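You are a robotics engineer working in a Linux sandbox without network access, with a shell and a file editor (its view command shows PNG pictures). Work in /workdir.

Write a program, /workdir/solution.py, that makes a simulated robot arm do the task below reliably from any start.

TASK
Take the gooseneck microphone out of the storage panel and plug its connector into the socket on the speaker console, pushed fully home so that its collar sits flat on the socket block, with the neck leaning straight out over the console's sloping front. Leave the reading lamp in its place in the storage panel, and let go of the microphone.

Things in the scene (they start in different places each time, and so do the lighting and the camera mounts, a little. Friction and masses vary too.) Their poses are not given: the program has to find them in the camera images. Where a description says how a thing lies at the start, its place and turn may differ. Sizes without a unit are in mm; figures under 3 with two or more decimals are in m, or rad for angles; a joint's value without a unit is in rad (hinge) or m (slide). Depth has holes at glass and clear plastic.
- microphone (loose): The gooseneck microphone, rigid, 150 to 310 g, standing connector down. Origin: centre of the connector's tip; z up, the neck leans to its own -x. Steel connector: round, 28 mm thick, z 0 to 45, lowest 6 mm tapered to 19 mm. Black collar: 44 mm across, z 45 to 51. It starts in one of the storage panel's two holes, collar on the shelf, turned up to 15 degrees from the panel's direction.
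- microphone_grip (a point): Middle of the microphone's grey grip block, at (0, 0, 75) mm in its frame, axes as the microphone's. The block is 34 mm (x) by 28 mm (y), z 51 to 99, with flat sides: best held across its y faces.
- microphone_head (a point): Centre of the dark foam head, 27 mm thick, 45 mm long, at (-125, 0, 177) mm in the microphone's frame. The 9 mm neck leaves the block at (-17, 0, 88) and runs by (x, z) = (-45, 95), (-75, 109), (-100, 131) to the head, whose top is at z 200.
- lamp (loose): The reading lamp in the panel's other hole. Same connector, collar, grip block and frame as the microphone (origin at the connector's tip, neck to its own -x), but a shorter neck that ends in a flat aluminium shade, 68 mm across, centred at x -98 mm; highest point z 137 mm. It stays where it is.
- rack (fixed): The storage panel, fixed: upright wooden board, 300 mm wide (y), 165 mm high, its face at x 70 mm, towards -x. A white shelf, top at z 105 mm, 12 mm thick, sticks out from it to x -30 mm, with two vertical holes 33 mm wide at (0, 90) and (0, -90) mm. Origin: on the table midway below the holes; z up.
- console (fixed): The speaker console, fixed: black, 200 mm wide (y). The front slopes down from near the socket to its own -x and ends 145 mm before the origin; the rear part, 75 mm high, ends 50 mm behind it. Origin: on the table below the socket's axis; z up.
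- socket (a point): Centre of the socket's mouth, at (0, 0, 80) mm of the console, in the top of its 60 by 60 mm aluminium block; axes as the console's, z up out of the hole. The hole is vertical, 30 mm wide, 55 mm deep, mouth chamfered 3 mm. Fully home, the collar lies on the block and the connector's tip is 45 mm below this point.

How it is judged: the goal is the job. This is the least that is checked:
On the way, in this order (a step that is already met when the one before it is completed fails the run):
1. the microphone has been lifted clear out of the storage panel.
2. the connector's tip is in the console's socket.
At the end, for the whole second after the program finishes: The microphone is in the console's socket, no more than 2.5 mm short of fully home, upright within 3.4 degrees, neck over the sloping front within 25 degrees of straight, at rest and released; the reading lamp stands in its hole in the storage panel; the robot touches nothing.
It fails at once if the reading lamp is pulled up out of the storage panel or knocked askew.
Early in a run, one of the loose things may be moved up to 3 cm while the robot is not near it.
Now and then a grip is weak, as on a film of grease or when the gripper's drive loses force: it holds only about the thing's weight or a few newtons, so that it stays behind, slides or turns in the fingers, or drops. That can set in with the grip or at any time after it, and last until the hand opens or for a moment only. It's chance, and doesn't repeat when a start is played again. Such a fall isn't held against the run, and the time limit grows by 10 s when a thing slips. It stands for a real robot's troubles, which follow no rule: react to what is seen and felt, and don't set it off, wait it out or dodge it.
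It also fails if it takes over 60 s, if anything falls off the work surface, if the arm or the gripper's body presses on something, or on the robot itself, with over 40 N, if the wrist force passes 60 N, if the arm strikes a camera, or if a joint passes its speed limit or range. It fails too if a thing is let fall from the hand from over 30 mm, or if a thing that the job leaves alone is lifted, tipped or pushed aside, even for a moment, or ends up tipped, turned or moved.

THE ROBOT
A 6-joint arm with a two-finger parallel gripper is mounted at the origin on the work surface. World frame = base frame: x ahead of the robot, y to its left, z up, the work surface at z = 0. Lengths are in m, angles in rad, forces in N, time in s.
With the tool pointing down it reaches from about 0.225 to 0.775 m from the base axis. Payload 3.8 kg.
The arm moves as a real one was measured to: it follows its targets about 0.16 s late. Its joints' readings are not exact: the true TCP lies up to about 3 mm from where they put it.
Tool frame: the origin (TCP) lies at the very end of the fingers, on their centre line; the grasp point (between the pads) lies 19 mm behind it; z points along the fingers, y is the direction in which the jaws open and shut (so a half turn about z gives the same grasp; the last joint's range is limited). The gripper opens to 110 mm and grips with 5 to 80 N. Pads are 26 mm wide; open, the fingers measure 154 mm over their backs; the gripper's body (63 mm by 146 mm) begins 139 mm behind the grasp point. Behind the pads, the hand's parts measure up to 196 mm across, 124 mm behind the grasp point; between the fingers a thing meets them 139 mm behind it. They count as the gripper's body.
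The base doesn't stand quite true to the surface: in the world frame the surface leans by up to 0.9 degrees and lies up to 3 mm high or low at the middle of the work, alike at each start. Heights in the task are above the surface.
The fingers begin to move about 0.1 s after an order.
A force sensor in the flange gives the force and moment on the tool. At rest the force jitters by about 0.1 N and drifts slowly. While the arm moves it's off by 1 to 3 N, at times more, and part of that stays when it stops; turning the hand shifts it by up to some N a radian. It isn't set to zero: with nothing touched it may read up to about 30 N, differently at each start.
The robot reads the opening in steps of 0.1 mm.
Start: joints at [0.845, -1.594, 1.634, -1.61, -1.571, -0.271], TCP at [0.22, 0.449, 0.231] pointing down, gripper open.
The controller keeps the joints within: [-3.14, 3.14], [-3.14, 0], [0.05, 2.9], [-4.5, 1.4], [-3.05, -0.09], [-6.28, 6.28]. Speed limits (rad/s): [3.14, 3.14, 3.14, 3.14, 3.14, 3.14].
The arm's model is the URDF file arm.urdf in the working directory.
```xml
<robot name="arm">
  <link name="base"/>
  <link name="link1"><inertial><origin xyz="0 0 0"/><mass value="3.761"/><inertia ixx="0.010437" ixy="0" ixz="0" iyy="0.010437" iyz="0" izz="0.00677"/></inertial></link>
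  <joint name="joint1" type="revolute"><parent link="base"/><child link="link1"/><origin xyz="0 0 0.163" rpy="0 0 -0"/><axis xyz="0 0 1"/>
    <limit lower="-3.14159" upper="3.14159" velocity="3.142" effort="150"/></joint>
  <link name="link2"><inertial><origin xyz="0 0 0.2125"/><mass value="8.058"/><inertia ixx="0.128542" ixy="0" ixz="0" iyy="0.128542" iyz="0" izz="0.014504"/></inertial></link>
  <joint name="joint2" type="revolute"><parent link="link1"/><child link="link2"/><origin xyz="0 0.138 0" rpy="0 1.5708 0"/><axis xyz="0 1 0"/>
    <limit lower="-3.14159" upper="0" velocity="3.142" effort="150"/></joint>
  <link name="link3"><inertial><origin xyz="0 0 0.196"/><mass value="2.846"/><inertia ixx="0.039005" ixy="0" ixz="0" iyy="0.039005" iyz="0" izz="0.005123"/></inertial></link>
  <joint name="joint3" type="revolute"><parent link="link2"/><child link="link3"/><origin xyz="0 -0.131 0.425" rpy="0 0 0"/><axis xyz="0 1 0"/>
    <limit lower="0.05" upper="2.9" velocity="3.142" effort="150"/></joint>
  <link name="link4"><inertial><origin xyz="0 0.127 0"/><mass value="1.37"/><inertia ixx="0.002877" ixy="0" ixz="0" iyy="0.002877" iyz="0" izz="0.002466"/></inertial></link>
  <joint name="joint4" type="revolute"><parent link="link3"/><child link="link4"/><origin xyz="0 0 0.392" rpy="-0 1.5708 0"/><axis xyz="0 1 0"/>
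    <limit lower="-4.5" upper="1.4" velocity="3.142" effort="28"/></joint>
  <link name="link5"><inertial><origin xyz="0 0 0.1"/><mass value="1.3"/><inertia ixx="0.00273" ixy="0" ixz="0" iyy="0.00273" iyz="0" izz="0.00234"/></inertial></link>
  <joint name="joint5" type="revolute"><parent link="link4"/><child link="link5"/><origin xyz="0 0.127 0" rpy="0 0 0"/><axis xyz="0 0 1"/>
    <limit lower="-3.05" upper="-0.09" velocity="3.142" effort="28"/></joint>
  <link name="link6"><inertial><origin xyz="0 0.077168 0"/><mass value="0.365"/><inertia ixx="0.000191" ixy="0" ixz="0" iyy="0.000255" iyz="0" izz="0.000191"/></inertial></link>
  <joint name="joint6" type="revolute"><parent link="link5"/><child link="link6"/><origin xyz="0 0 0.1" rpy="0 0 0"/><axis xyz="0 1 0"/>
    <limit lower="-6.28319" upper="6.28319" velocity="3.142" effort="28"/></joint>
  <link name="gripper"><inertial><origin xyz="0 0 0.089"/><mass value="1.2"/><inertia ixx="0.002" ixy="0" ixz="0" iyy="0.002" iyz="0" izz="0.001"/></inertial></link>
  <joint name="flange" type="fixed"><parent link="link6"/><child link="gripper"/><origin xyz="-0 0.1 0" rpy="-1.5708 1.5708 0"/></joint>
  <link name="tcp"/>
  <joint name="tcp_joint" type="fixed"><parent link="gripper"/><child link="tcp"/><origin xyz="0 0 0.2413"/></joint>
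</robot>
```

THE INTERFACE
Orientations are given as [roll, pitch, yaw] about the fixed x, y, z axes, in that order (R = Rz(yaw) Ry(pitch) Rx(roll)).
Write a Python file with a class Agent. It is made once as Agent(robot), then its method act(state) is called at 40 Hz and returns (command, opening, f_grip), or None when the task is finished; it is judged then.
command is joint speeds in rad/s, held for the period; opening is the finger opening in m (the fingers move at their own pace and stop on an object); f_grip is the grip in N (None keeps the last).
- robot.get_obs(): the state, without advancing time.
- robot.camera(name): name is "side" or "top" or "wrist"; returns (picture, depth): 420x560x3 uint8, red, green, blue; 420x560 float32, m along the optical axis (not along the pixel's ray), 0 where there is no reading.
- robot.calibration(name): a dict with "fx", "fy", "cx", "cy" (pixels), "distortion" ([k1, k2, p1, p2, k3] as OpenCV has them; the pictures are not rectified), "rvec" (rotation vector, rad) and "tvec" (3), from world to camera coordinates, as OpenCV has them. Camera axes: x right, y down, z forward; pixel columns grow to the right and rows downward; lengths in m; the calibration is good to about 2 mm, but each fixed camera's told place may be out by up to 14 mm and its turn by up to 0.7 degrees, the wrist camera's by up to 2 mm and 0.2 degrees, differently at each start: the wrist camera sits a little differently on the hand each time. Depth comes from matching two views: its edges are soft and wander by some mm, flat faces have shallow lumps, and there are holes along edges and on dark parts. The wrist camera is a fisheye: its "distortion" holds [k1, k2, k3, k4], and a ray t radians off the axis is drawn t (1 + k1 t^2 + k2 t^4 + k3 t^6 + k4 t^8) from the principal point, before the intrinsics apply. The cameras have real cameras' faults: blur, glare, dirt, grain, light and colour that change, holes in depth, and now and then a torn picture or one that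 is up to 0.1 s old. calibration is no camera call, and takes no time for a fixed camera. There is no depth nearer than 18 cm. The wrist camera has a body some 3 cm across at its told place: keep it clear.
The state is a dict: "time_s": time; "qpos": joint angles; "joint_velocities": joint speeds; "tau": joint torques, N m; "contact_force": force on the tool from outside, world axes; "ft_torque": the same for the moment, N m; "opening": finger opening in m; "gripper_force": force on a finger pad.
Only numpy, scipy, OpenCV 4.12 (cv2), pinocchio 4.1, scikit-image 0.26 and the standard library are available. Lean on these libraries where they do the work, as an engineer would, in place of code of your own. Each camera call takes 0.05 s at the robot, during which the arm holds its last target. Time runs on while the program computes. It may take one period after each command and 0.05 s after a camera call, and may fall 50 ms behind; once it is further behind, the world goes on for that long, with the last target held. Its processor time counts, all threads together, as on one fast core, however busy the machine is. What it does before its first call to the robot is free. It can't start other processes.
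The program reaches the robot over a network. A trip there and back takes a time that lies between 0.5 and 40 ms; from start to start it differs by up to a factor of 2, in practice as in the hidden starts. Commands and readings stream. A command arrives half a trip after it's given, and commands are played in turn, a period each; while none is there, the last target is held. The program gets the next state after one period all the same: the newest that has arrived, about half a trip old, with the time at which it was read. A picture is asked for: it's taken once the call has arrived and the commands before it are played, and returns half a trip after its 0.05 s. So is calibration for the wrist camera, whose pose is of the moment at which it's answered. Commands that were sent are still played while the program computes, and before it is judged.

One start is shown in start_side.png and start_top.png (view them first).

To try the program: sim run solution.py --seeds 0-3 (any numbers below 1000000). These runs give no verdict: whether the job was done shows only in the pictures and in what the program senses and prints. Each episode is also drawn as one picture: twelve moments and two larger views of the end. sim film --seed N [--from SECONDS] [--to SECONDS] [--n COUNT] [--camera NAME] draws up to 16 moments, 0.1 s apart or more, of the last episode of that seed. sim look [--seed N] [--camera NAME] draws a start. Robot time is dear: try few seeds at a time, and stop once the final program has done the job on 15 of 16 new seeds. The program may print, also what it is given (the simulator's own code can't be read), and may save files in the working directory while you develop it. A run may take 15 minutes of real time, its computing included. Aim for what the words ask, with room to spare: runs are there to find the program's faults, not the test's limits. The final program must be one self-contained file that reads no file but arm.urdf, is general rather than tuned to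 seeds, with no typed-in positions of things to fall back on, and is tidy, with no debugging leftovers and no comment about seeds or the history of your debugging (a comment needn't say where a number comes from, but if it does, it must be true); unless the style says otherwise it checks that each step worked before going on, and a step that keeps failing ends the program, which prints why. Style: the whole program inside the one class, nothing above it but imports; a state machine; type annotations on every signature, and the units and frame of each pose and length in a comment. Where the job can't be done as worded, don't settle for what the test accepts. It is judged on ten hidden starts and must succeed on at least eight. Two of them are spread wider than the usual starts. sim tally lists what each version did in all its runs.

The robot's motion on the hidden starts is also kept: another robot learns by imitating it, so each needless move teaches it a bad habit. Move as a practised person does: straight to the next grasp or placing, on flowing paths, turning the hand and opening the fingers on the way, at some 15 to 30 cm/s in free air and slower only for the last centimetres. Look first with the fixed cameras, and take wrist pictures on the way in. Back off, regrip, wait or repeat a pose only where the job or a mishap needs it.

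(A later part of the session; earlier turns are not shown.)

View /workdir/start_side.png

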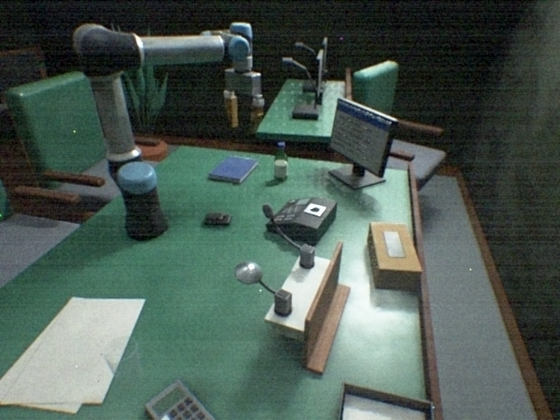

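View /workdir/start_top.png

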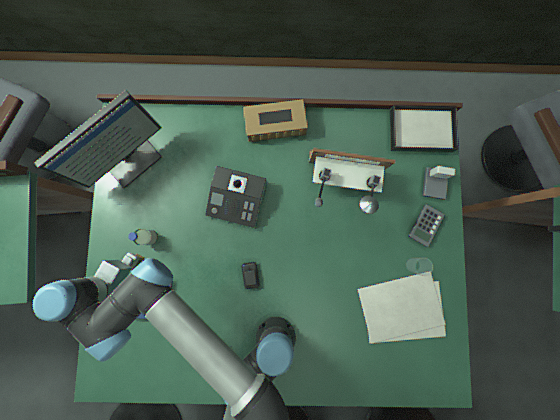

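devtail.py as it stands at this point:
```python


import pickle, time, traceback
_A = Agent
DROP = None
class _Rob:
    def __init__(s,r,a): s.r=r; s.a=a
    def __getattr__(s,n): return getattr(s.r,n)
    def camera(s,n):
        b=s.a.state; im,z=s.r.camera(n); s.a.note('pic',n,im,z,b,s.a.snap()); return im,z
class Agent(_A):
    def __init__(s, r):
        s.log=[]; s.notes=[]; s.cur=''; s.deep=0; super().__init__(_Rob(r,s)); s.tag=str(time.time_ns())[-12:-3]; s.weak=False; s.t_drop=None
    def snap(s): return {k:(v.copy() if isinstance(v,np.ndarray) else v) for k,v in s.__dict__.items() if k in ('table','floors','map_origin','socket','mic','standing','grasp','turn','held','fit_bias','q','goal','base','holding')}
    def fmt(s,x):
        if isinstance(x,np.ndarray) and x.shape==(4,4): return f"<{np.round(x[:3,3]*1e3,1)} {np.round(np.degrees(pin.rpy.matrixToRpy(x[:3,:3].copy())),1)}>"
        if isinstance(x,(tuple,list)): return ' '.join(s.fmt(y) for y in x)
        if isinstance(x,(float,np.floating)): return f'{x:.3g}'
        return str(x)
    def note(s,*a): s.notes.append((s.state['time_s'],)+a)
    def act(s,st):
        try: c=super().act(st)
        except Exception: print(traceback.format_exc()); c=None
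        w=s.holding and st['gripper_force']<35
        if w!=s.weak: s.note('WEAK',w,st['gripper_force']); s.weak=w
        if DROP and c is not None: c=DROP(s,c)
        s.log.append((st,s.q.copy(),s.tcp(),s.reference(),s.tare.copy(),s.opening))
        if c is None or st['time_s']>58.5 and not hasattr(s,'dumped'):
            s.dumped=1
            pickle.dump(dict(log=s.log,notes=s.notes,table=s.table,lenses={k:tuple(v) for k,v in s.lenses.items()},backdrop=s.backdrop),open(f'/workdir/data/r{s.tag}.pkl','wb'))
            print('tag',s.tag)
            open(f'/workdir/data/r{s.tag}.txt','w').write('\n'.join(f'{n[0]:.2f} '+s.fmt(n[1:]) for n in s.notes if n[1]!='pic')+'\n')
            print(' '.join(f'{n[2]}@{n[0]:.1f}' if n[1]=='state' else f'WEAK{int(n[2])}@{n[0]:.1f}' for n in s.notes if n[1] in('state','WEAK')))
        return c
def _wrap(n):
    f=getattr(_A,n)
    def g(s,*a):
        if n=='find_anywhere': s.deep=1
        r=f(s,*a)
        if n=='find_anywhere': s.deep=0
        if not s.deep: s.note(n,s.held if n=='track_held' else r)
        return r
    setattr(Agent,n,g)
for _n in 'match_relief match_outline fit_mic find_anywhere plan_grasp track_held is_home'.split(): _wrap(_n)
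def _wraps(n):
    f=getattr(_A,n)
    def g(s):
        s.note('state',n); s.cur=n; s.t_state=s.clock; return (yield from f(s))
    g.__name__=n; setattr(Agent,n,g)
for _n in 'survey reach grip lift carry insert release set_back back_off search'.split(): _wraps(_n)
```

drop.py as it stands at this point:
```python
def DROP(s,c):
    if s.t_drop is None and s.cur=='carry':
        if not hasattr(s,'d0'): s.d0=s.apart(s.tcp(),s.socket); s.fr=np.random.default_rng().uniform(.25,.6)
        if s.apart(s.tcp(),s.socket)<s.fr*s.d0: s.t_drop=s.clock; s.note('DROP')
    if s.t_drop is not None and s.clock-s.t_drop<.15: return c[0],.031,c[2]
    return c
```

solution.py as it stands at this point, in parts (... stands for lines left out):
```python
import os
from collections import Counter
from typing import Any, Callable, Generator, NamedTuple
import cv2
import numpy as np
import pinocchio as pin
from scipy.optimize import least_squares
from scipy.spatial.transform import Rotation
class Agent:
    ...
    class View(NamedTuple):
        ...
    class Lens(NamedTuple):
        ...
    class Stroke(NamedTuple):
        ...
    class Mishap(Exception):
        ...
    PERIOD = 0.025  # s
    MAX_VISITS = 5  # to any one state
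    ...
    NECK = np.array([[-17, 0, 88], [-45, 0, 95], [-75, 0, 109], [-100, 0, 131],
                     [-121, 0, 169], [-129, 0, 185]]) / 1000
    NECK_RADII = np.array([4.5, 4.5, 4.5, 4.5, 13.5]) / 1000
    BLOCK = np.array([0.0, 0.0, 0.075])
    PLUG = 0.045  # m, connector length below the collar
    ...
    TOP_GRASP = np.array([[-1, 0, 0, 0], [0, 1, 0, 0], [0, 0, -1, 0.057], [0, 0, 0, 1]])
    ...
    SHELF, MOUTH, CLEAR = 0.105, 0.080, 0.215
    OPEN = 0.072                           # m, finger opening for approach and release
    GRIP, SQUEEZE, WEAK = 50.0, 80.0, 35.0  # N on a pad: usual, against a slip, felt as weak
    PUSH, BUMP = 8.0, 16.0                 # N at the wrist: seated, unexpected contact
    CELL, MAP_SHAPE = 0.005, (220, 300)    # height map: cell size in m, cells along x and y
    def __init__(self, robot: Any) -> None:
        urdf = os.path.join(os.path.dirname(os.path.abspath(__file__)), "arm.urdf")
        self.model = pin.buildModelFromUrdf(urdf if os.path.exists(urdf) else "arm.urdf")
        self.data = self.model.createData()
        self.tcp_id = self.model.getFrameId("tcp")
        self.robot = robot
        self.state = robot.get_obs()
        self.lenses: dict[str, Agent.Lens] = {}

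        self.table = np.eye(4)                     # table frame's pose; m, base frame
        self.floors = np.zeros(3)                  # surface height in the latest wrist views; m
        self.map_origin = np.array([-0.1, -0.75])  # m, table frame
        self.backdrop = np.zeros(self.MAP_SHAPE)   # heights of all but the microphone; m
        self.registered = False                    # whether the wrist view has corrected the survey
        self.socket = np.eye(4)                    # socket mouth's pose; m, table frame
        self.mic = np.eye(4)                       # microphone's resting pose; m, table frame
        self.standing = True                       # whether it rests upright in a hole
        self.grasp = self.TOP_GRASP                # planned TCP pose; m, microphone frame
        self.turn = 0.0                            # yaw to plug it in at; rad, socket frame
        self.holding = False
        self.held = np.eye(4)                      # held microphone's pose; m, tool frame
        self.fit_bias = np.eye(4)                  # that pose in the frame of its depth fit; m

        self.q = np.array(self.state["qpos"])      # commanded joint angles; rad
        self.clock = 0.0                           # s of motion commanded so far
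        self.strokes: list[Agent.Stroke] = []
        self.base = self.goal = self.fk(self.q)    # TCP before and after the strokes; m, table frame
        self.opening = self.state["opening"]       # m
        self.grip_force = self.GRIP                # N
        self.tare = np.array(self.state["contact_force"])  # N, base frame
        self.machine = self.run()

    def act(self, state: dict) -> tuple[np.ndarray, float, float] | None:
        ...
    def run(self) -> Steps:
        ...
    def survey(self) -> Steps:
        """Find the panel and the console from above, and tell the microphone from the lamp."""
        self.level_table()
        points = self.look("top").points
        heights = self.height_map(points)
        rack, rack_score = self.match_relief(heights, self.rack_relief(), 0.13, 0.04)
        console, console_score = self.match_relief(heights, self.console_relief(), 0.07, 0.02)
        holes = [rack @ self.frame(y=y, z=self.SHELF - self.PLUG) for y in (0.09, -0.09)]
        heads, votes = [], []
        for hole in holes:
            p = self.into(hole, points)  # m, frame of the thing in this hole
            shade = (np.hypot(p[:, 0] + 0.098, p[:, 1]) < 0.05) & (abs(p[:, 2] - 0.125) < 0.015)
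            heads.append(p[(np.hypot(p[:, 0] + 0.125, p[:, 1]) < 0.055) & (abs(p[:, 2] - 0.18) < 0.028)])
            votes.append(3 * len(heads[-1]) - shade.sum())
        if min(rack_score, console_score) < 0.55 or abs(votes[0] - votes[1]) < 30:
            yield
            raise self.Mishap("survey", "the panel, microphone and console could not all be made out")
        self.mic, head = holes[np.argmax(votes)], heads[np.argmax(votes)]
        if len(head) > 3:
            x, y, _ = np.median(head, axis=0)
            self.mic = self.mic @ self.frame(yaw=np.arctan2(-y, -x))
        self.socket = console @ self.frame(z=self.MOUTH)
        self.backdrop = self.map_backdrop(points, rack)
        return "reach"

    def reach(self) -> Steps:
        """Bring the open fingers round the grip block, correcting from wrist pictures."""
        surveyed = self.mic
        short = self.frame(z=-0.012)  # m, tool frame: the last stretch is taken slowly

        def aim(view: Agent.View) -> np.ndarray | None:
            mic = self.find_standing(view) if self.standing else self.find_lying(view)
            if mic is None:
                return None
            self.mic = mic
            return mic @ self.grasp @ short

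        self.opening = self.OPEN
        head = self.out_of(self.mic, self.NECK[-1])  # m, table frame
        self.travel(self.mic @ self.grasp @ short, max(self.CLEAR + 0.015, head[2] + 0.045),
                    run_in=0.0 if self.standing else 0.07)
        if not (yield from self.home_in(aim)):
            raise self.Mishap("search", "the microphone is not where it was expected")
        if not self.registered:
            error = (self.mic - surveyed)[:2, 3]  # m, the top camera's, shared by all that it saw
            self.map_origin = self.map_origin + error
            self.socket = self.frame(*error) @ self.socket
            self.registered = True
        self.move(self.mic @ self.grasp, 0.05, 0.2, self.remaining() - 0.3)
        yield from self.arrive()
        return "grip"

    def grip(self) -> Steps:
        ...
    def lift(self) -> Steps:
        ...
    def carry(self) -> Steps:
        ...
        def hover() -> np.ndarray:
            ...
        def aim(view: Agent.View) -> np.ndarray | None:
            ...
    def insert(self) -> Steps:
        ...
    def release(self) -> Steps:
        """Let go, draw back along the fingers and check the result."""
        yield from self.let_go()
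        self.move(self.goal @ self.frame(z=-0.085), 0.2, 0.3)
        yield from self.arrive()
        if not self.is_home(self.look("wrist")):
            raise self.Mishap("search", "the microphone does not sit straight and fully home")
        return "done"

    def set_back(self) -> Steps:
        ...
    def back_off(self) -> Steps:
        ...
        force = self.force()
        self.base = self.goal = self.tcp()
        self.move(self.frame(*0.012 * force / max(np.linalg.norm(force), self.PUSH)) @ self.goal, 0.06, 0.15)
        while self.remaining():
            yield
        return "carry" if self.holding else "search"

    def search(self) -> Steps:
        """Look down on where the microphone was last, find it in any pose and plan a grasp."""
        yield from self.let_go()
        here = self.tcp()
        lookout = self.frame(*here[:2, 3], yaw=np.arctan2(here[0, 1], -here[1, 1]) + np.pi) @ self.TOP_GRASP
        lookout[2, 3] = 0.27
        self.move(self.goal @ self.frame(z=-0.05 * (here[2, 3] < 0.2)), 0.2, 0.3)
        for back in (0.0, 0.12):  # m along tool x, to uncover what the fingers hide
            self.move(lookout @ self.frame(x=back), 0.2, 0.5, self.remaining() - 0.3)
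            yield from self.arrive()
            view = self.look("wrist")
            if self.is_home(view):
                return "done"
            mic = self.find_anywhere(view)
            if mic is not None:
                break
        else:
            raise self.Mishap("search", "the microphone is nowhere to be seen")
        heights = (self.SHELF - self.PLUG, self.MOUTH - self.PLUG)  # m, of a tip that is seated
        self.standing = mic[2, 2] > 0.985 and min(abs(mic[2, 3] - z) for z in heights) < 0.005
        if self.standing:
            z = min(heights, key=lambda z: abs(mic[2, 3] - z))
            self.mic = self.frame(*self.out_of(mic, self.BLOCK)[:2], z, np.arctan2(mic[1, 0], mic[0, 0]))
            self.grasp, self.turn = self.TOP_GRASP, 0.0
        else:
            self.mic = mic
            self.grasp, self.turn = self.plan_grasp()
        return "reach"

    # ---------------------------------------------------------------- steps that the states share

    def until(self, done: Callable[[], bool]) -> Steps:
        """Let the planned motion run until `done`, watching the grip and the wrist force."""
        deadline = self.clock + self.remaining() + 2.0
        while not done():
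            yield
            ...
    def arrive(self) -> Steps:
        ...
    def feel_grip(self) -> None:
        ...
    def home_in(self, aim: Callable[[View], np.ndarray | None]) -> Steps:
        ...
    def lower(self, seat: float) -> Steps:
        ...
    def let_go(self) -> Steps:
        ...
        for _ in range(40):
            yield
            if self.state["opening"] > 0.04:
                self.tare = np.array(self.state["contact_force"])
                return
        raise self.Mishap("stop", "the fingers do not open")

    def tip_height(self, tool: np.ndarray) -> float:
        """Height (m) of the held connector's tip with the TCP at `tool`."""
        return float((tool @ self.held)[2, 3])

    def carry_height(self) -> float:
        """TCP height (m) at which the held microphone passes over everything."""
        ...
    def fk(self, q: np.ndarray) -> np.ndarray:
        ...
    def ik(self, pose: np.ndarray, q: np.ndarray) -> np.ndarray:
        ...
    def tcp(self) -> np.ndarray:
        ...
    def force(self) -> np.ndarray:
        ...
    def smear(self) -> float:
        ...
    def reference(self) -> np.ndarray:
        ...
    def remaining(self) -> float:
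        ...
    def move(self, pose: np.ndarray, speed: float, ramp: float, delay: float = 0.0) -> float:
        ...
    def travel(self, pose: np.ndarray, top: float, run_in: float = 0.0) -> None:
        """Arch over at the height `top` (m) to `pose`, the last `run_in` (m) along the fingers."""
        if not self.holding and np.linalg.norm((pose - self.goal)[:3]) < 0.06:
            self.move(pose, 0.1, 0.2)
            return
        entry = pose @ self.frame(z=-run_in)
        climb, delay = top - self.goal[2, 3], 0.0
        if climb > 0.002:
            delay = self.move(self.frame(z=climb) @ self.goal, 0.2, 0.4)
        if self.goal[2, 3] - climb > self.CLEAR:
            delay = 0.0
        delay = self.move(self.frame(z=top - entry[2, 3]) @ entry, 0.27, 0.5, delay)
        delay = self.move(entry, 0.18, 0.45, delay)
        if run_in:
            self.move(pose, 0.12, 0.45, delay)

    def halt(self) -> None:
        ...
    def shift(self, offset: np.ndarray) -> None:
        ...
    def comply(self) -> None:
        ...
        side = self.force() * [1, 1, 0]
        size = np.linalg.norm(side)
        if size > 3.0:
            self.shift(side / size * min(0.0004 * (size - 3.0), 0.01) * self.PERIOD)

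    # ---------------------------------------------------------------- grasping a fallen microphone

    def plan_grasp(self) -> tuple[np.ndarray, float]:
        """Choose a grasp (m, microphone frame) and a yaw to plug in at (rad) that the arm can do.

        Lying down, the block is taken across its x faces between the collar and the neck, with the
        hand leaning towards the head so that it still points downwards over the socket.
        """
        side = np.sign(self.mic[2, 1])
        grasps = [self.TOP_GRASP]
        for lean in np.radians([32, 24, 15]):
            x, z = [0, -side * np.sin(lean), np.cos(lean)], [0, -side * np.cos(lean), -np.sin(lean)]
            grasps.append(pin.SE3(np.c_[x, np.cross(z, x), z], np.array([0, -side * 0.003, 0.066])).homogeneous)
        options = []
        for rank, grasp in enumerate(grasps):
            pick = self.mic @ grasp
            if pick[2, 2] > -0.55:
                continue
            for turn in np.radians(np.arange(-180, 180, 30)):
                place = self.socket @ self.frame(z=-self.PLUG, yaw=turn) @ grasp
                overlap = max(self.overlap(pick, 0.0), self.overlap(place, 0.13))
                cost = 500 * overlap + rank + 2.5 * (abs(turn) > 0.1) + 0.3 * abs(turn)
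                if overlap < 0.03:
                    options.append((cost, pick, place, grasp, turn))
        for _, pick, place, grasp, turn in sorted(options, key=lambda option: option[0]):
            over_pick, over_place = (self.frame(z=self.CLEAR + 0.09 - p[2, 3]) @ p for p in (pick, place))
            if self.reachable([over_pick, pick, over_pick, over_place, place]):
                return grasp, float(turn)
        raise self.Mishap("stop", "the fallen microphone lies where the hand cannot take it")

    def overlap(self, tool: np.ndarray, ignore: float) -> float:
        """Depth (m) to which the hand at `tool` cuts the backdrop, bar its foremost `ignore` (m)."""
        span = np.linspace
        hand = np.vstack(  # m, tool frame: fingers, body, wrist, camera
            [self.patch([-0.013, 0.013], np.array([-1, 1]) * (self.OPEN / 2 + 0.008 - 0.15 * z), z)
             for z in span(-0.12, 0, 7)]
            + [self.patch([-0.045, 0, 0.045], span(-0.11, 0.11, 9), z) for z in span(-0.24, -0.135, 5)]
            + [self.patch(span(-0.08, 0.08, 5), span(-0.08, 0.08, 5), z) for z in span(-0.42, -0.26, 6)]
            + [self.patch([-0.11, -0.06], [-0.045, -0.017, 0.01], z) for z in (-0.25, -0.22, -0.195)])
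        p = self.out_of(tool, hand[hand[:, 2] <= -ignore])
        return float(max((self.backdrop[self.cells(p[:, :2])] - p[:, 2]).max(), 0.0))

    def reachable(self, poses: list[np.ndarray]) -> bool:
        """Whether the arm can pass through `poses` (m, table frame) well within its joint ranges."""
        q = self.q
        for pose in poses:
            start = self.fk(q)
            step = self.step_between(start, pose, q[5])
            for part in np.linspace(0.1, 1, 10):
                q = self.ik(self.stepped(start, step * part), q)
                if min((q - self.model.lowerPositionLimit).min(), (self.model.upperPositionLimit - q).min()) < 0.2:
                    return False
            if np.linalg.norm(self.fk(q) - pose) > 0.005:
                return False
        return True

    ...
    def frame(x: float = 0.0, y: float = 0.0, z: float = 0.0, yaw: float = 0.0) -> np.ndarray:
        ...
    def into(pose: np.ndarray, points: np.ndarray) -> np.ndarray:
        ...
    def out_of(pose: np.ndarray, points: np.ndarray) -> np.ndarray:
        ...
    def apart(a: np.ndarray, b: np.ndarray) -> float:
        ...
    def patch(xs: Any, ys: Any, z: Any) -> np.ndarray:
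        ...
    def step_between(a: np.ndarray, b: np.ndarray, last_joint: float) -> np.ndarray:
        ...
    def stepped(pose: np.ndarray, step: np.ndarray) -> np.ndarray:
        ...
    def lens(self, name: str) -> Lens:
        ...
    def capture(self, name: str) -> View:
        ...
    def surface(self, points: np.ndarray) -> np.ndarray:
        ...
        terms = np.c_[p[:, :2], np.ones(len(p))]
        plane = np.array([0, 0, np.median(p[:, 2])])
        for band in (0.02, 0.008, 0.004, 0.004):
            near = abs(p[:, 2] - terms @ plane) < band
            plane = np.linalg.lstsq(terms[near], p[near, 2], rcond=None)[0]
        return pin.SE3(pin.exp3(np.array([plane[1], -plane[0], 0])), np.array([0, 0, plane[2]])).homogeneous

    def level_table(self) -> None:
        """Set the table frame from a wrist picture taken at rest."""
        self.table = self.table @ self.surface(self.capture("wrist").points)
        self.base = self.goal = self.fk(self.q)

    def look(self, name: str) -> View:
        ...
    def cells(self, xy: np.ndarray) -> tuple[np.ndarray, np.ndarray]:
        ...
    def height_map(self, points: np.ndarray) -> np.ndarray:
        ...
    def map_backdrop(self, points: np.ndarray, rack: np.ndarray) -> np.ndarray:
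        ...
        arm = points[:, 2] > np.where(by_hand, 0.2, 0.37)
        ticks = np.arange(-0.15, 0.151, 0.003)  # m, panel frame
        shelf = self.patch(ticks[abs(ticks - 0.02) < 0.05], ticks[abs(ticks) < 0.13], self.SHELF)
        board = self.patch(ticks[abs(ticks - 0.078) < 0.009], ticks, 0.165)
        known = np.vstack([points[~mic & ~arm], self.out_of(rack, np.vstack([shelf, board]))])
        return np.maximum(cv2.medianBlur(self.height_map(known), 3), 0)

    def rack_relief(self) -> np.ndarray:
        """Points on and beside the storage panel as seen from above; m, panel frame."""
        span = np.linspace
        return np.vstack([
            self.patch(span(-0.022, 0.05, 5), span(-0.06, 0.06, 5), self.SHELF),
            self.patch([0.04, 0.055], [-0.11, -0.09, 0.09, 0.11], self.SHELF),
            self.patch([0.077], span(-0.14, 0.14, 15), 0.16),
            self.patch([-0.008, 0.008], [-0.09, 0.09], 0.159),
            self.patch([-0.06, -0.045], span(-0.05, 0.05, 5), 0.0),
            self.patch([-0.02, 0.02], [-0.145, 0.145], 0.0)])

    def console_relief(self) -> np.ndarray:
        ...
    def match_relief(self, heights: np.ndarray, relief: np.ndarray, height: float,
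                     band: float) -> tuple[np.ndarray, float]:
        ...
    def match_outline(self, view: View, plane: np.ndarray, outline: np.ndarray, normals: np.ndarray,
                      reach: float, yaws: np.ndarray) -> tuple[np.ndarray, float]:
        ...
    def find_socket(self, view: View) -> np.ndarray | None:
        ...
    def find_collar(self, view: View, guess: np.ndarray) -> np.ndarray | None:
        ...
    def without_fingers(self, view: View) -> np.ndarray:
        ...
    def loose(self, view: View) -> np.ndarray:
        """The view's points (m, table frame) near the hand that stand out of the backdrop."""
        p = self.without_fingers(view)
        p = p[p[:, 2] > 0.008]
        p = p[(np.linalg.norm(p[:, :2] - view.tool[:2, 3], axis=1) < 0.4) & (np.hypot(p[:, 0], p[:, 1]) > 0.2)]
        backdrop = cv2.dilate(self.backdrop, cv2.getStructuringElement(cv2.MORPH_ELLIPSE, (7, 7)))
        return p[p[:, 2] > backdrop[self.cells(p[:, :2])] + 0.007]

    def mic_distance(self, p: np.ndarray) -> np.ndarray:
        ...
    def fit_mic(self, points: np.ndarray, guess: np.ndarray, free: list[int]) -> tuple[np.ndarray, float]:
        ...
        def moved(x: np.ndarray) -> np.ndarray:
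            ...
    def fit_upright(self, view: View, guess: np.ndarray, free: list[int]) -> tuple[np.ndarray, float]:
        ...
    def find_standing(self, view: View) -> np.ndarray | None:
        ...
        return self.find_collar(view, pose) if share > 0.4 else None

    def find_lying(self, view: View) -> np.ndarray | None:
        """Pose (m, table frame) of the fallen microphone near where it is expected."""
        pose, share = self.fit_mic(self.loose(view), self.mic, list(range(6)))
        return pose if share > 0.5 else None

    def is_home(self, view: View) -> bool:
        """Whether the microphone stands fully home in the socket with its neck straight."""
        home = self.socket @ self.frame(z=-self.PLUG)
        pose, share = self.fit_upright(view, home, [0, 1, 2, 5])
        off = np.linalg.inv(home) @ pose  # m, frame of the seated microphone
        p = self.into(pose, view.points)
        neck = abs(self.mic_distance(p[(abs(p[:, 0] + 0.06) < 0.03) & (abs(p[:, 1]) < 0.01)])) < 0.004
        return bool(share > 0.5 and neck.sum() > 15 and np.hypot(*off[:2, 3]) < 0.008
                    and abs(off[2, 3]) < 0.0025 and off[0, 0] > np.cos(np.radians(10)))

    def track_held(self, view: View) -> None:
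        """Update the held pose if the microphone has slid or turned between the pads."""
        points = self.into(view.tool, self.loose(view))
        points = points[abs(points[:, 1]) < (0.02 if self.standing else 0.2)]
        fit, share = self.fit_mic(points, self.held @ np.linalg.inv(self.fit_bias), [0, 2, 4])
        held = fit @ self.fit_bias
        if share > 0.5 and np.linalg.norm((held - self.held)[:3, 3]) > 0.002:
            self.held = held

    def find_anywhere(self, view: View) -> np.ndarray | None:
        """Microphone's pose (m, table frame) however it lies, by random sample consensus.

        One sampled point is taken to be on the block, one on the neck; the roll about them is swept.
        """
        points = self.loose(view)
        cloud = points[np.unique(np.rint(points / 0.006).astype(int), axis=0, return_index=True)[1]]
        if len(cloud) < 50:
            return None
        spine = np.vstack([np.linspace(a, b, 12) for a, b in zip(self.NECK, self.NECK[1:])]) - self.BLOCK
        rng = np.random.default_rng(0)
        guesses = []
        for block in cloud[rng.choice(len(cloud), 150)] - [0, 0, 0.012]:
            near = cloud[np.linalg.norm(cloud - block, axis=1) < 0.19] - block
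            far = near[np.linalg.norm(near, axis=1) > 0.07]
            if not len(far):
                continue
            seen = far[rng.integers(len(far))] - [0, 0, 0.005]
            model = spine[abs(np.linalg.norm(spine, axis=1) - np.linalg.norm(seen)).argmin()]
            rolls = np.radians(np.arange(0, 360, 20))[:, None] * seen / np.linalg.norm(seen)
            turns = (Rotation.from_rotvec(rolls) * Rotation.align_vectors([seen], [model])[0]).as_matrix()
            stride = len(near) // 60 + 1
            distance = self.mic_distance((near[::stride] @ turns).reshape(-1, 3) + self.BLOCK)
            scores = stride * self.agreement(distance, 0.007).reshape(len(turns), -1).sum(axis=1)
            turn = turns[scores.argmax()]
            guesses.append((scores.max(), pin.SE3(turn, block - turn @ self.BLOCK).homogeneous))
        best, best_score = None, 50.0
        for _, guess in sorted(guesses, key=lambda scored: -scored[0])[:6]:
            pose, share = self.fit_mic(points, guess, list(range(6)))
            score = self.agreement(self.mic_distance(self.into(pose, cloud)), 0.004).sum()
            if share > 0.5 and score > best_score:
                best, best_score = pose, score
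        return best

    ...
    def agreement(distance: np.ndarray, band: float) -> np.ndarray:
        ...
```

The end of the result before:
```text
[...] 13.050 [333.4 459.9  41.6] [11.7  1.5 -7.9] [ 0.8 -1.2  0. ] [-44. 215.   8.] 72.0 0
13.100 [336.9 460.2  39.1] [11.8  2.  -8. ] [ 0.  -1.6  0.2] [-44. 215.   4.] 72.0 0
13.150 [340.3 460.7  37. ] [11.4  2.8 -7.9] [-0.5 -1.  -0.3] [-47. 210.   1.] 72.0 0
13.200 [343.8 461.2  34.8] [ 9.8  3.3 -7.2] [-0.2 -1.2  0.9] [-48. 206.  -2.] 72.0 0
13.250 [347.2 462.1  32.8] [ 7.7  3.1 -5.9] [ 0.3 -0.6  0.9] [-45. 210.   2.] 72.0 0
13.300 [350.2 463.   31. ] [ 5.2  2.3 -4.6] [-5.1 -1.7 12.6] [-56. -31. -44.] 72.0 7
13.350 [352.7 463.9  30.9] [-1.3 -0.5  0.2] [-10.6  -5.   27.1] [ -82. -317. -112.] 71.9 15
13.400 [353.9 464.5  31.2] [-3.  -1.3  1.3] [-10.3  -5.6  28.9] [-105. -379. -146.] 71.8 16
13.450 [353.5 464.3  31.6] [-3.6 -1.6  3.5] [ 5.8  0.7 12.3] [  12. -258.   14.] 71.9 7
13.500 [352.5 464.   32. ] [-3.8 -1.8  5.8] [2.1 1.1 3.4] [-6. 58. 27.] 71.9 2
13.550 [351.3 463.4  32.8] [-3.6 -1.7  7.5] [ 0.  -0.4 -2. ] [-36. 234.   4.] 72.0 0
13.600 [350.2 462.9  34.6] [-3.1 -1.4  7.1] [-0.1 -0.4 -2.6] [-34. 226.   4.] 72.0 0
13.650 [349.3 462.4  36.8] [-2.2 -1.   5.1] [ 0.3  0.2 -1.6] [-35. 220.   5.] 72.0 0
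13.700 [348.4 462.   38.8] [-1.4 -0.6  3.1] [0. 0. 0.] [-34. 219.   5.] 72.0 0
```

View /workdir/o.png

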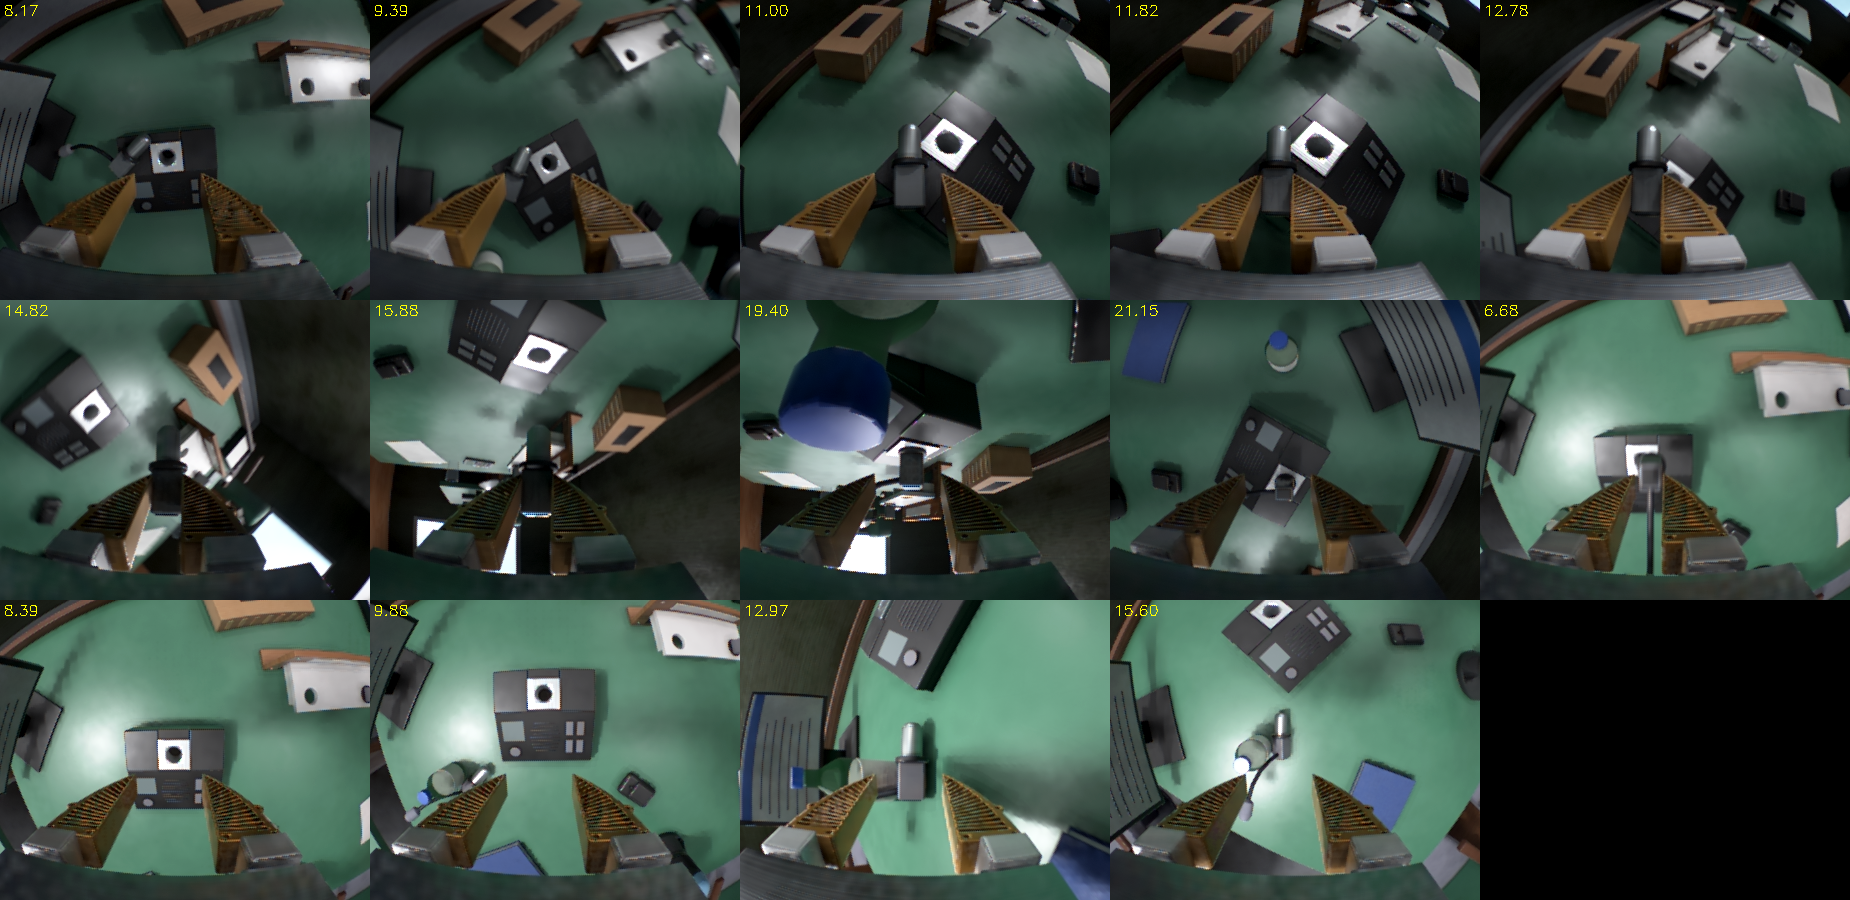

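```bash
cd /workdir; python3 - <<'E'
s=open('solution.py').read()
def rep(a,b):
    global s
    assert s.count(a)==1,a
    s=s.replace(a,b)
def between(a,b,new):
    global s
    i=s.index(a); j=s.index(b,i); s=s[:i]+new+s[j:]
rep("""        self.mic = np.eye(4)                       # microphone's resting pose; m, table frame
""","""        self.mic = np.eye(4)                       # microphone's resting pose; m, table frame
        self.stored = np.eye(4)                    # its pose in the storage panel; m, table frame
""")
rep("""            self.registered = True
""","""            self.stored, self.registered = self.mic, True
""")
rep("""        self.socket = console @ self.frame(z=self.MOUTH)
""","""        self.stored = self.mic
        self.socket = console @ self.frame(z=self.MOUTH)
""")
rep("""        surveyed = self.mic
""","")
rep("(self.mic - surveyed)","(self.mic - self.stored)")
rep("if not self.registered:","if self.standing and not self.registered:")
rep("""        if not self.is_home(self.look("wrist")):
            raise self.Mishap("search", "the microphone does not sit straight and fully home")
        return "done"
""","""        mic = self.find_seated(self.look("wrist"), self.home())
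        if mic is None:
            raise self.Mishap("search", "the microphone is not seen seated in the socket")
        if not self.is_home(mic):
            self.plan_pick(mic, standing=True)
            raise self.Mishap("reach", "the microphone does not sit straight and fully home")
        return "done"
""")
between("    def search(self)","    # ---------------------------------------------------------------- steps that",'''    def search(self) -> Steps:
        """Look down on where the microphone was last, find it in any pose and plan a grasp."""
        yield from self.let_go()
        x, y, z = self.tcp()[:3, 3]  # m, table frame
        if z < self.CLEAR:
            self.move(self.goal @ self.frame(z=-0.05), 0.2, 0.3)
        for back in (0.05, 0.17):  # m towards the base, to uncover what the fingers hide
            lookout = self.frame(yaw=np.arctan2(y, x)) @ self.TOP_GRASP
            lookout[:3, 3] = -lookout[:3, 0] * np.clip(np.hypot(x, y) - back, 0.3, 0.7) + [0, 0, 0.29]
            self.travel(lookout, lookout[2, 3])
            yield from self.arrive()
            view = self.look("wrist")
            for hole in (self.home(), self.stored):
                mic = self.find_seated(view, hole)
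                if mic is not None:
                    self.plan_pick(mic, standing=True)
                    return "done" if self.is_home(mic) else "reach"
            mic = self.find_anywhere(view)
            if mic is not None:
                self.plan_pick(mic, standing=False)
                return "reach"
        raise self.Mishap("search", "the microphone is nowhere to be seen")

''')
rep('''    def tip_height(self''','''    def home(self) -> np.ndarray:
        """Microphone's pose when the job is done; m, table frame."""
        return self.socket @ self.frame(z=-self.PLUG)

    def is_home(self, mic: np.ndarray) -> bool:
        """Whether an upright pose (m, table frame) is fully home with the neck straight."""
        off = np.linalg.inv(self.home()) @ mic
        return bool(np.hypot(*off[:2, 3]) < 0.008 and abs(off[2, 3]) < 0.0023 and off[0, 0] > np.cos(np.radians(10)))

    def tip_height(self''')
between("    def is_home(self, view","    def track_held",'''    def find_seated(self, view: View, hole: np.ndarray) -> np.ndarray | None:
        """Microphone's pose (m, table frame) if it stands at the seated pose `hole`, at any yaw."""
        points = self.loose(view)
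        p = points[np.linalg.norm(points - self.out_of(hole, self.BLOCK), axis=1) < 0.17]
        p = p[::len(p) // 400 + 1]
        guess = max((hole @ self.frame(yaw=yaw) for yaw in np.radians(np.arange(0, 360, 10))),
                    key=lambda pose: np.sum(abs(self.mic_distance(self.into(pose, p))) < 0.008))
        pose, share = self.fit_upright(view, guess, [0, 1, 2, 5])
        close = self.apart(pose, hole) < 0.008 and abs((pose - hole)[2, 3]) < 0.006
        return pose if share > 0.6 and close and self.is_whole(pose, points) else None

    def is_whole(self, mic: np.ndarray, points: np.ndarray) -> bool:
        """Whether `points` bear out both the block and the neck of the pose `mic`; m, table frame."""
        p = self.into(mic, points)
        p = p[np.linalg.norm(p - self.BLOCK, axis=1) < 0.19]
        p = p[abs(self.mic_distance(p)) < 0.004]
        return bool(np.sum((p[:, 0] > -0.022) & (p[:, 2] > 0.051)) > 80 and np.sum(p[:, 0] < -0.035) > 25)

''')
rep("if share > 0.5 and score > best_score:","if share > 0.6 and score > best_score and self.is_whole(pose, points):")
rep('''    def plan_grasp(self)''','''    def plan_pick(self, mic: np.ndarray, standing: bool) -> None:
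        """Make `mic` (m, table frame) the pose to take the microphone from next."""
        self.mic, self.standing = mic, standing
        self.grasp, self.turn = (self.TOP_GRASP, 0.0) if standing else self.plan_grasp()

    def plan_grasp(self)''')
between("        options = []\n","        for _, pick, place",'''        options = []
        for rank, grasp in enumerate(grasps):
            pick = self.mic @ grasp
            if pick[2, 2] > -0.55 or self.fingers_touch(pick) or self.hand_touches(pick):
                continue
            for turn in np.radians(np.arange(-180, 180, 20)):
                place = self.home() @ self.frame(yaw=turn) @ grasp
                if not self.hand_touches(place):
                    options.append((rank + 2.5 * (abs(turn) > 0.1) + 0.3 * abs(turn), pick, place, grasp, turn))
''')
between("    def overlap(self","    def reachable",'''    def fingers_touch(self, tool: np.ndarray) -> bool:
        """Whether the open fingers would cut into the backdrop with the TCP at `tool` (m, table frame)."""
        fingers = np.vstack(  # m, tool frame
            [self.patch([-0.013, 0.013], np.array([-1, 1]) * (self.OPEN / 2 + 0.005 - 0.15 * z), z)
             for z in np.linspace(-0.12, 0, 9)])
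        p = self.out_of(tool, fingers)
        return bool((p[:, 2] < self.backdrop[self.cells(p[:, :2])] - 0.003).any())

    def hand_touches(self, tool: np.ndarray) -> bool:
        """Whether body, wrist or camera come near the backdrop at `tool` (m, table frame) or on the run in."""
        span = np.linspace
        hand = np.vstack(  # m, tool frame
            [self.patch([-0.035, 0, 0.035], span(-0.1, 0.1, 9), z) for z in span(-0.32, -0.14, 8)]
            + [self.patch(span(-0.07, 0.07, 6), span(-0.07, 0.07, 6), z) for z in span(-0.48, -0.28, 8)]
            + [self.patch([-0.1, -0.068], [-0.033, 0.0], z) for z in span(-0.325, -0.205, 6)])
        p = self.out_of(tool, hand)
        return bool((p[:, 2] < self.widened(0.025)[self.cells(p[:, :2])] + 0.015).any())

''')
rep('''        backdrop = cv2.dilate(self.backdrop, cv2.getStructuringElement(cv2.MORPH_ELLIPSE, (7, 7)))
        return p[p[:, 2] > backdrop[self.cells(p[:, :2])] + 0.007]''','''        return p[p[:, 2] > self.widened(0.015)[self.cells(p[:, :2])] + 0.007]''')
rep('''    def rack_relief(self)''','''    def widened(self, margin: float) -> np.ndarray:
        """The backdrop's heights (m) with everything widened by `margin` (m)."""
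        size = 2 * round(margin / self.CELL) + 1
        return cv2.dilate(self.backdrop, cv2.getStructuringElement(cv2.MORPH_ELLIPSE, (size, size)))

    def rack_relief(self)''')
rep("""        if not self.holding and np.linalg.norm((pose - self.goal)[:3]) < 0.06:
            self.move(pose, 0.1, 0.2)
            return
        entry = pose @ self.frame(z=-run_in)
        climb, delay = top - self.goal[2, 3], 0.0
        if climb > 0.002:
            delay = self.move(self.frame(z=climb) @ self.goal, 0.2, 0.4)
        if self.goal[2, 3] - climb > self.CLEAR:
            delay = 0.0
        delay = self.move(self.frame(z=top - entry[2, 3]) @ entry, 0.27, 0.5, delay)
""","""        if not self.holding and self.apart(pose, self.goal) < 0.01 and np.linalg.norm((pose - self.goal)[:3, :3]) < 0.2:
            self.move(pose, 0.15, 0.2)
            return
        entry, height, delay = pose @ self.frame(z=-run_in), self.goal[2, 3], 0.0
        if top > height + 0.002:
            delay = self.move(self.frame(z=top - height) @ self.goal, 0.2, 0.4, self.remaining() - 0.3)
        delay = self.move(self.frame(z=top - entry[2, 3]) @ entry, 0.27, 0.5, delay if height < self.CLEAR else 0.0)
""")
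open('solution.py','w').write(s)
E
sed -i "s/'socket','mic',/'socket','mic','stored',/; s/track_held is_home/track_held is_home find_seated/" devtail.py
cat > replay.py <<'E'
import pickle,numpy as np,time,sys,cv2,pinocchio as pin
from solution import Agent
np.set_printoptions(precision=1,suppress=True)
def F(x): return None if x is None else f"<{np.round(x[:3,3]*1e3,1)} {np.round(np.degrees(pin.rpy.matrixToRpy(x[:3,:3].copy())),1)}>"
class R:
    def get_obs(s): return s.st
    def camera(s,n): return s.p
def views(tag,t0=0):
    d=pickle.load(open(f'data/r{tag}.pkl','rb'))
    for n in d['notes']:
        if n[1]=='pic' and n[2]=='wrist' and n[0]>t0:
            r=R(); r.st=n[5]; r.p=n[3:5]; a=Agent(r); a.__dict__.update(n[6]); a.backdrop=d['backdrop']; a.lenses={k:Agent.Lens(*v) for k,v in d['lenses'].items()}
            yield n[0],a,a.look('wrist')
if __name__=='__main__':
  for arg in sys.argv[1:]:
    tag,t0=arg.split(':')
    for t,a,v in views(tag,float(t0)):
        if a.holding: continue
        t1=time.time(); s=a.find_seated(v,a.home()); t2=time.time(); m=a.find_anywhere(v); t3=time.time(); g=None
        if m is not None and s is None:
            try: a.plan_pick(m,False); g=F(a.grasp),round(np.degrees(a.turn))
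            except a.Mishap as e: g=e.args
        print(tag,round(t,2),'seated',F(s),'any',F(m),g,len(a.loose(v)),round(t2-t1,2),round(t3-t2,2),round(time.time()-t3,2))
    cv2.imwrite(f'b{tag}.png',cv2.resize(cv2.applyColorMap(np.clip(a.backdrop/.25*255,0,255).astype('u1'),cv2.COLORMAP_TURBO)[::-1,::-1],None,fx=3,fy=3,interpolation=0))
E
python3 replay.py 412220319:7 412138972:7 383559657:9 383559655:9
```

View /workdir/b412220319.png

```text
412220319 8.17 seated None any <[596.9 305.  102.5] [  97.8  -12.6 -153.4]> ('<[ 0. -3. 66.] [-180.  -58.  -90.]>', 60) 2036 0.02 0.34 0.08
412220319 9.39 seated None any <[595.  304.  103.7] [  98.6   -6.7 -154.1]> ('<[ 0. -3. 66.] [-180.  -58.  -90.]>', 60) 1560 0.06 0.38 0.08
412220319 11.0 seated None any None None 3067 0.05 0.41 0.01
412220319 11.82 seated None any None None 2839 0.05 0.4 0.01
412220319 19.4 seated <[542.5 285.8  34.5] [ 0. -0. 18.]> any <[536.7 270.5 184.2] [-170.4    6.6  -62.4]> None 1271 0.04 0.41 0.0
412220319 21.15 seated <[542.  284.4  35.6] [ 0.  -0.  20.2]> any None None 1761 0.04 0.37 0.01
412138972 8.39 seated None any None None 410 0.02 0.29 0.01
412138972 9.88 seated None any None None 2066 0.02 0.36 0.01
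412138972 12.97 seated None any None None 2721 0.01 0.48 0.01
412138972 15.6 seated None any <[397.4 409.2  20.2] [  88.7   56.8 -149. ]> ('stop', 'the fallen microphone lies where the hand cannot take it') 3640 0.02 0.47 0.01
383559657 11.17 seated <[503.6 152.   34.8] [ 0. -0.  4.]> any <[505.5 150.2  35.1] [-1.  -0.9  3.5]> None 1980 0.05 0.47 0.01
383559655 10.33 seated <[ 397.4 -250.7   35.8] [ 0.   0.  -7.3]> any <[ 398.1 -254.9   36. ] [-3.3 -0.5 -5.3]> None 1763 0.04 0.35 0.01
```

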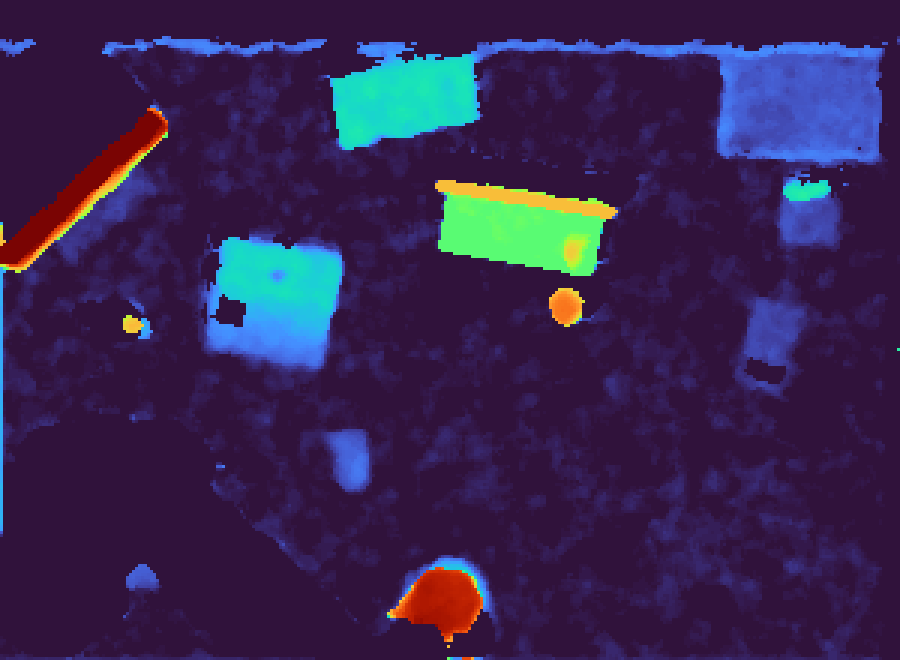

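```bash
cd /workdir; cat > ed.py <<'E'
s=open('solution.py').read()
def rep(a,b):
    global s
    assert s.count(a)==1,a
    s=s.replace(a,b)
def between(a,b,new):
    global s
    i=s.index(a); j=s.index(b,i); s=s[:i]+new+s[j:]
def save(): open('solution.py','w').write(s)
E
python3 - <<'E'
from ed import *
rep("""        self.level_table()
        points =""","""        under_hand = self.level_table()
        points =""")
rep("""        self.backdrop = self.map_backdrop(points, rack)
""","""        hidden = heights[self.cells(under_hand[:, :2])] < -0.05
        hidden |= heights[self.cells(under_hand[:, :2])] > under_hand[:, 2] + 0.1
        self.backdrop = self.map_backdrop(np.vstack([points, under_hand[hidden]]), rack)
""")
rep("""        hidden = heights[self.cells(under_hand[:, :2])] < -0.05
        hidden |= heights[self.cells(under_hand[:, :2])] > under_hand[:, 2] + 0.1
        self.backdrop = self.map_backdrop(np.vstack([points, under_hand[hidden]]), rack)
""","""        self.backdrop = self.map_backdrop(np.vstack([points, under_hand]), rack)
""")
between("    def level_table","    def look(",'''    def level_table(self) -> np.ndarray:
        """Set the table frame from a wrist picture taken at rest.

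        Returns that picture's points (m, table frame) under the hand, where the arm hides the
        surface from the top camera.
        """
        points = self.capture("wrist").points
        surface = self.surface(points)
        self.table = self.table @ surface
        self.base = self.goal = self.fk(self.q)
        points = self.into(surface, points)
        return points[np.linalg.norm(points[:, :2] - self.goal[:2, 3], axis=1) < 0.2]

''')
between("        for back in (0.05","            self.travel(lookout","""        for back, aside in ((0.05, 0), (0.17, 0), (0.1, 0.3), (0.1, -0.3)):  # m and rad about the base
            lookout = self.frame(yaw=np.arctan2(y, x) + aside) @ self.TOP_GRASP
            lookout[:3, 3] = -lookout[:3, 0] * np.clip(np.hypot(x, y) - back, 0.3, 0.7) + [0, 0, 0.29]
            if self.fingers_touch(lookout) or self.hand_touches(lookout):
                continue
""")
rep('self.Mishap("search", "the microphone is nowhere','self.Mishap("stop", "the microphone is nowhere')
save()
E
cat solution.py devtail.py > dev.py; sim run dev.py --seeds 14-21 | grep -v drawn
```

```bash
cd /workdir; sed -i 's/uniform(.25,.6)/uniform(.5,.85)/' drop.py; cat solution.py devtail.py drop.py > devdrop.py; sim run devdrop.py --seeds 22-25
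```

```text
seed 14: ran (11.79 s, 0.23 s of it while the program computed)
  peaks (forces smoothed over 0.04 s; joint_speed as a share of its limit): {'wrist_N': 10.65, 'joint_speed': 0.21}
  printed:
    The microphone is plugged in.
    tag 576568945
    survey@0.0 reach@0.1 grip@4.5 lift@4.8 carry@5.5 insert@7.4 release@9.3
seed 15: ran (11.22 s, 0.32 s of it while the program computed)
  peaks (forces smoothed over 0.04 s; joint_speed as a share of its limit): {'wrist_N': 9.8, 'joint_speed': 0.18}
  printed:
    The microphone is plugged in.
    tag 576567023
    survey@0.0 reach@0.1 grip@3.8 lift@4.2 carry@4.8 insert@6.8 release@8.8
seed 16: ran (11.54 s, 0.21 s of it while the program computed)
  peaks (forces smoothed over 0.04 s; joint_speed as a share of its limit): {'wrist_N': 8.11, 'joint_speed': 0.21}
  printed:
    The microphone is plugged in.
    tag 576567029
    survey@0.0 reach@0.1 grip@2.9 lift@3.3 carry@4.0 insert@7.2 release@9.1
seed 17: ran (12.26 s, 0.23 s of it while the program computed)
  peaks (forces smoothed over 0.04 s; joint_speed as a share of its limit): {'wrist_N': 9.24, 'joint_speed': 0.18}
  printed:
    The microphone is plugged in.
    tag 576567075
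    survey@0.0 reach@0.1 grip@3.9 lift@4.2 carry@4.9 insert@7.8 release@9.8
seed 18: ran (12.71 s, 0.25 s of it while the program computed)
  peaks (forces smoothed over 0.04 s; joint_speed as a share of its limit): {'wrist_N': 9.64, 'joint_speed': 0.21}
  printed:
    The microphone is plugged in.
    tag 589368648
    survey@0.0 reach@0.1 grip@4.9 lift@5.2 carry@5.9 insert@8.4 release@10.2
seed 19: ran (13.06 s, 0.23 s of it while the program computed)
  peaks (forces smoothed over 0.04 s; joint_speed as a share of its limit): {'wrist_N': 9.4, 'joint_speed': 0.22}
  printed:
    The microphone is plugged in.
    tag 589435204
    survey@0.0 reach@0.1 grip@4.9 lift@5.2 carry@5.9 insert@8.6 release@10.6
seed 20: ran (12.87 s, 0.13 s of it while the program computed)
  peaks (forces smoothed over 0.04 s; joint_speed as a share of its limit): {'wrist_N': 9.81, 'joint_speed': 0.22}
  printed:
    The microphone is plugged in.
    tag 589887909
    survey@0.0 reach@0.1 grip@4.7 lift@5.1 carry@5.8 insert@8.6 release@10.4
seed 21: ran (12.07 s, 0.17 s of it while the program computed)
  peaks (forces smoothed over 0.04 s; joint_speed as a share of its limit): {'wrist_N': 8.44, 'joint_speed': 0.22}
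  printed:
    The microphone is plugged in.
    tag 590825470
    survey@0.0 reach@0.1 grip@3.5 lift@3.8 carry@4.5 insert@7.6 WEAK1@9.1 release@9.6 WEAK0@9.6
8 run
```

```text
seed 22: ran (11.34 s, 0.53 s of it while the program computed)
  peaks (forces smoothed over 0.04 s; joint_speed as a share of its limit): {'wrist_N': 2.86, 'joint_speed': 0.22}
  printed:
    7.9 s: the microphone slipped out of the fingers
    9.6 s: the fallen microphone lies where the hand cannot take it
    Giving up: the fallen microphone lies where the hand cannot take it
    tag 608585693
    survey@0.0 reach@0.1 grip@5.1 lift@5.4 carry@6.1 WEAK1@7.7 search@7.9 WEAK0@7.9
seed 23: ran (10.73 s, 0.53 s of it while the program computed)
  peaks (forces smoothed over 0.04 s; joint_speed as a share of its limit): {'wrist_N': 2.78, 'joint_speed': 0.22}
  printed:
    7.3 s: the microphone slipped out of the fingers
    9.1 s: the fallen microphone lies where the hand cannot take it
    Giving up: the fallen microphone lies where the hand cannot take it
    tag 608499735
    survey@0.0 reach@0.1 grip@5.0 lift@5.3 carry@6.0 WEAK1@7.1 search@7.3 WEAK0@7.3
seed 24: ran (10.47 s, 0.51 s of it while the program computed)
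  peaks (forces smoothed over 0.04 s; joint_speed as a share of its limit): {'wrist_N': 3.22, 'joint_speed': 0.31}
  printed:
    7.1 s: the microphone slipped out of the fingers
    8.8 s: the fallen microphone lies where the hand cannot take it
    Giving up: the fallen microphone lies where the hand cannot take it
    tag 608585688
    survey@0.0 reach@0.1 grip@4.6 lift@5.0 carry@5.7 WEAK1@6.8 search@7.1 WEAK0@7.1
seed 25: ran (10.22 s, 0.51 s of it while the program computed)
  peaks (forces smoothed over 0.04 s; joint_speed as a share of its limit): {'wrist_N': 9.32, 'joint_speed': 0.25}
  printed:
    3.4 s: the grip went weak
    6.8 s: the microphone slipped out of the fingers
    8.5 s: the fallen microphone lies where the hand cannot take it
    Giving up: the fallen microphone lies where the hand cannot take it
    tag 608585647
    survey@0.0 reach@0.1 grip@2.9 lift@3.3 set_back@3.4 reach@3.6 grip@4.2 lift@5.0 carry@5.7 WEAK1@6.6 search@6.8 WEAK0@6.8
seed 22 drawn, picture: /workdir/pics/film_39_22.png
seed 23 drawn, picture: /workdir/pics/film_39_23.png
seed 24 drawn, picture: /workdir/pics/film_39_24.png
seed 25 drawn, picture: /workdir/pics/film_39_25.png
4 run
```

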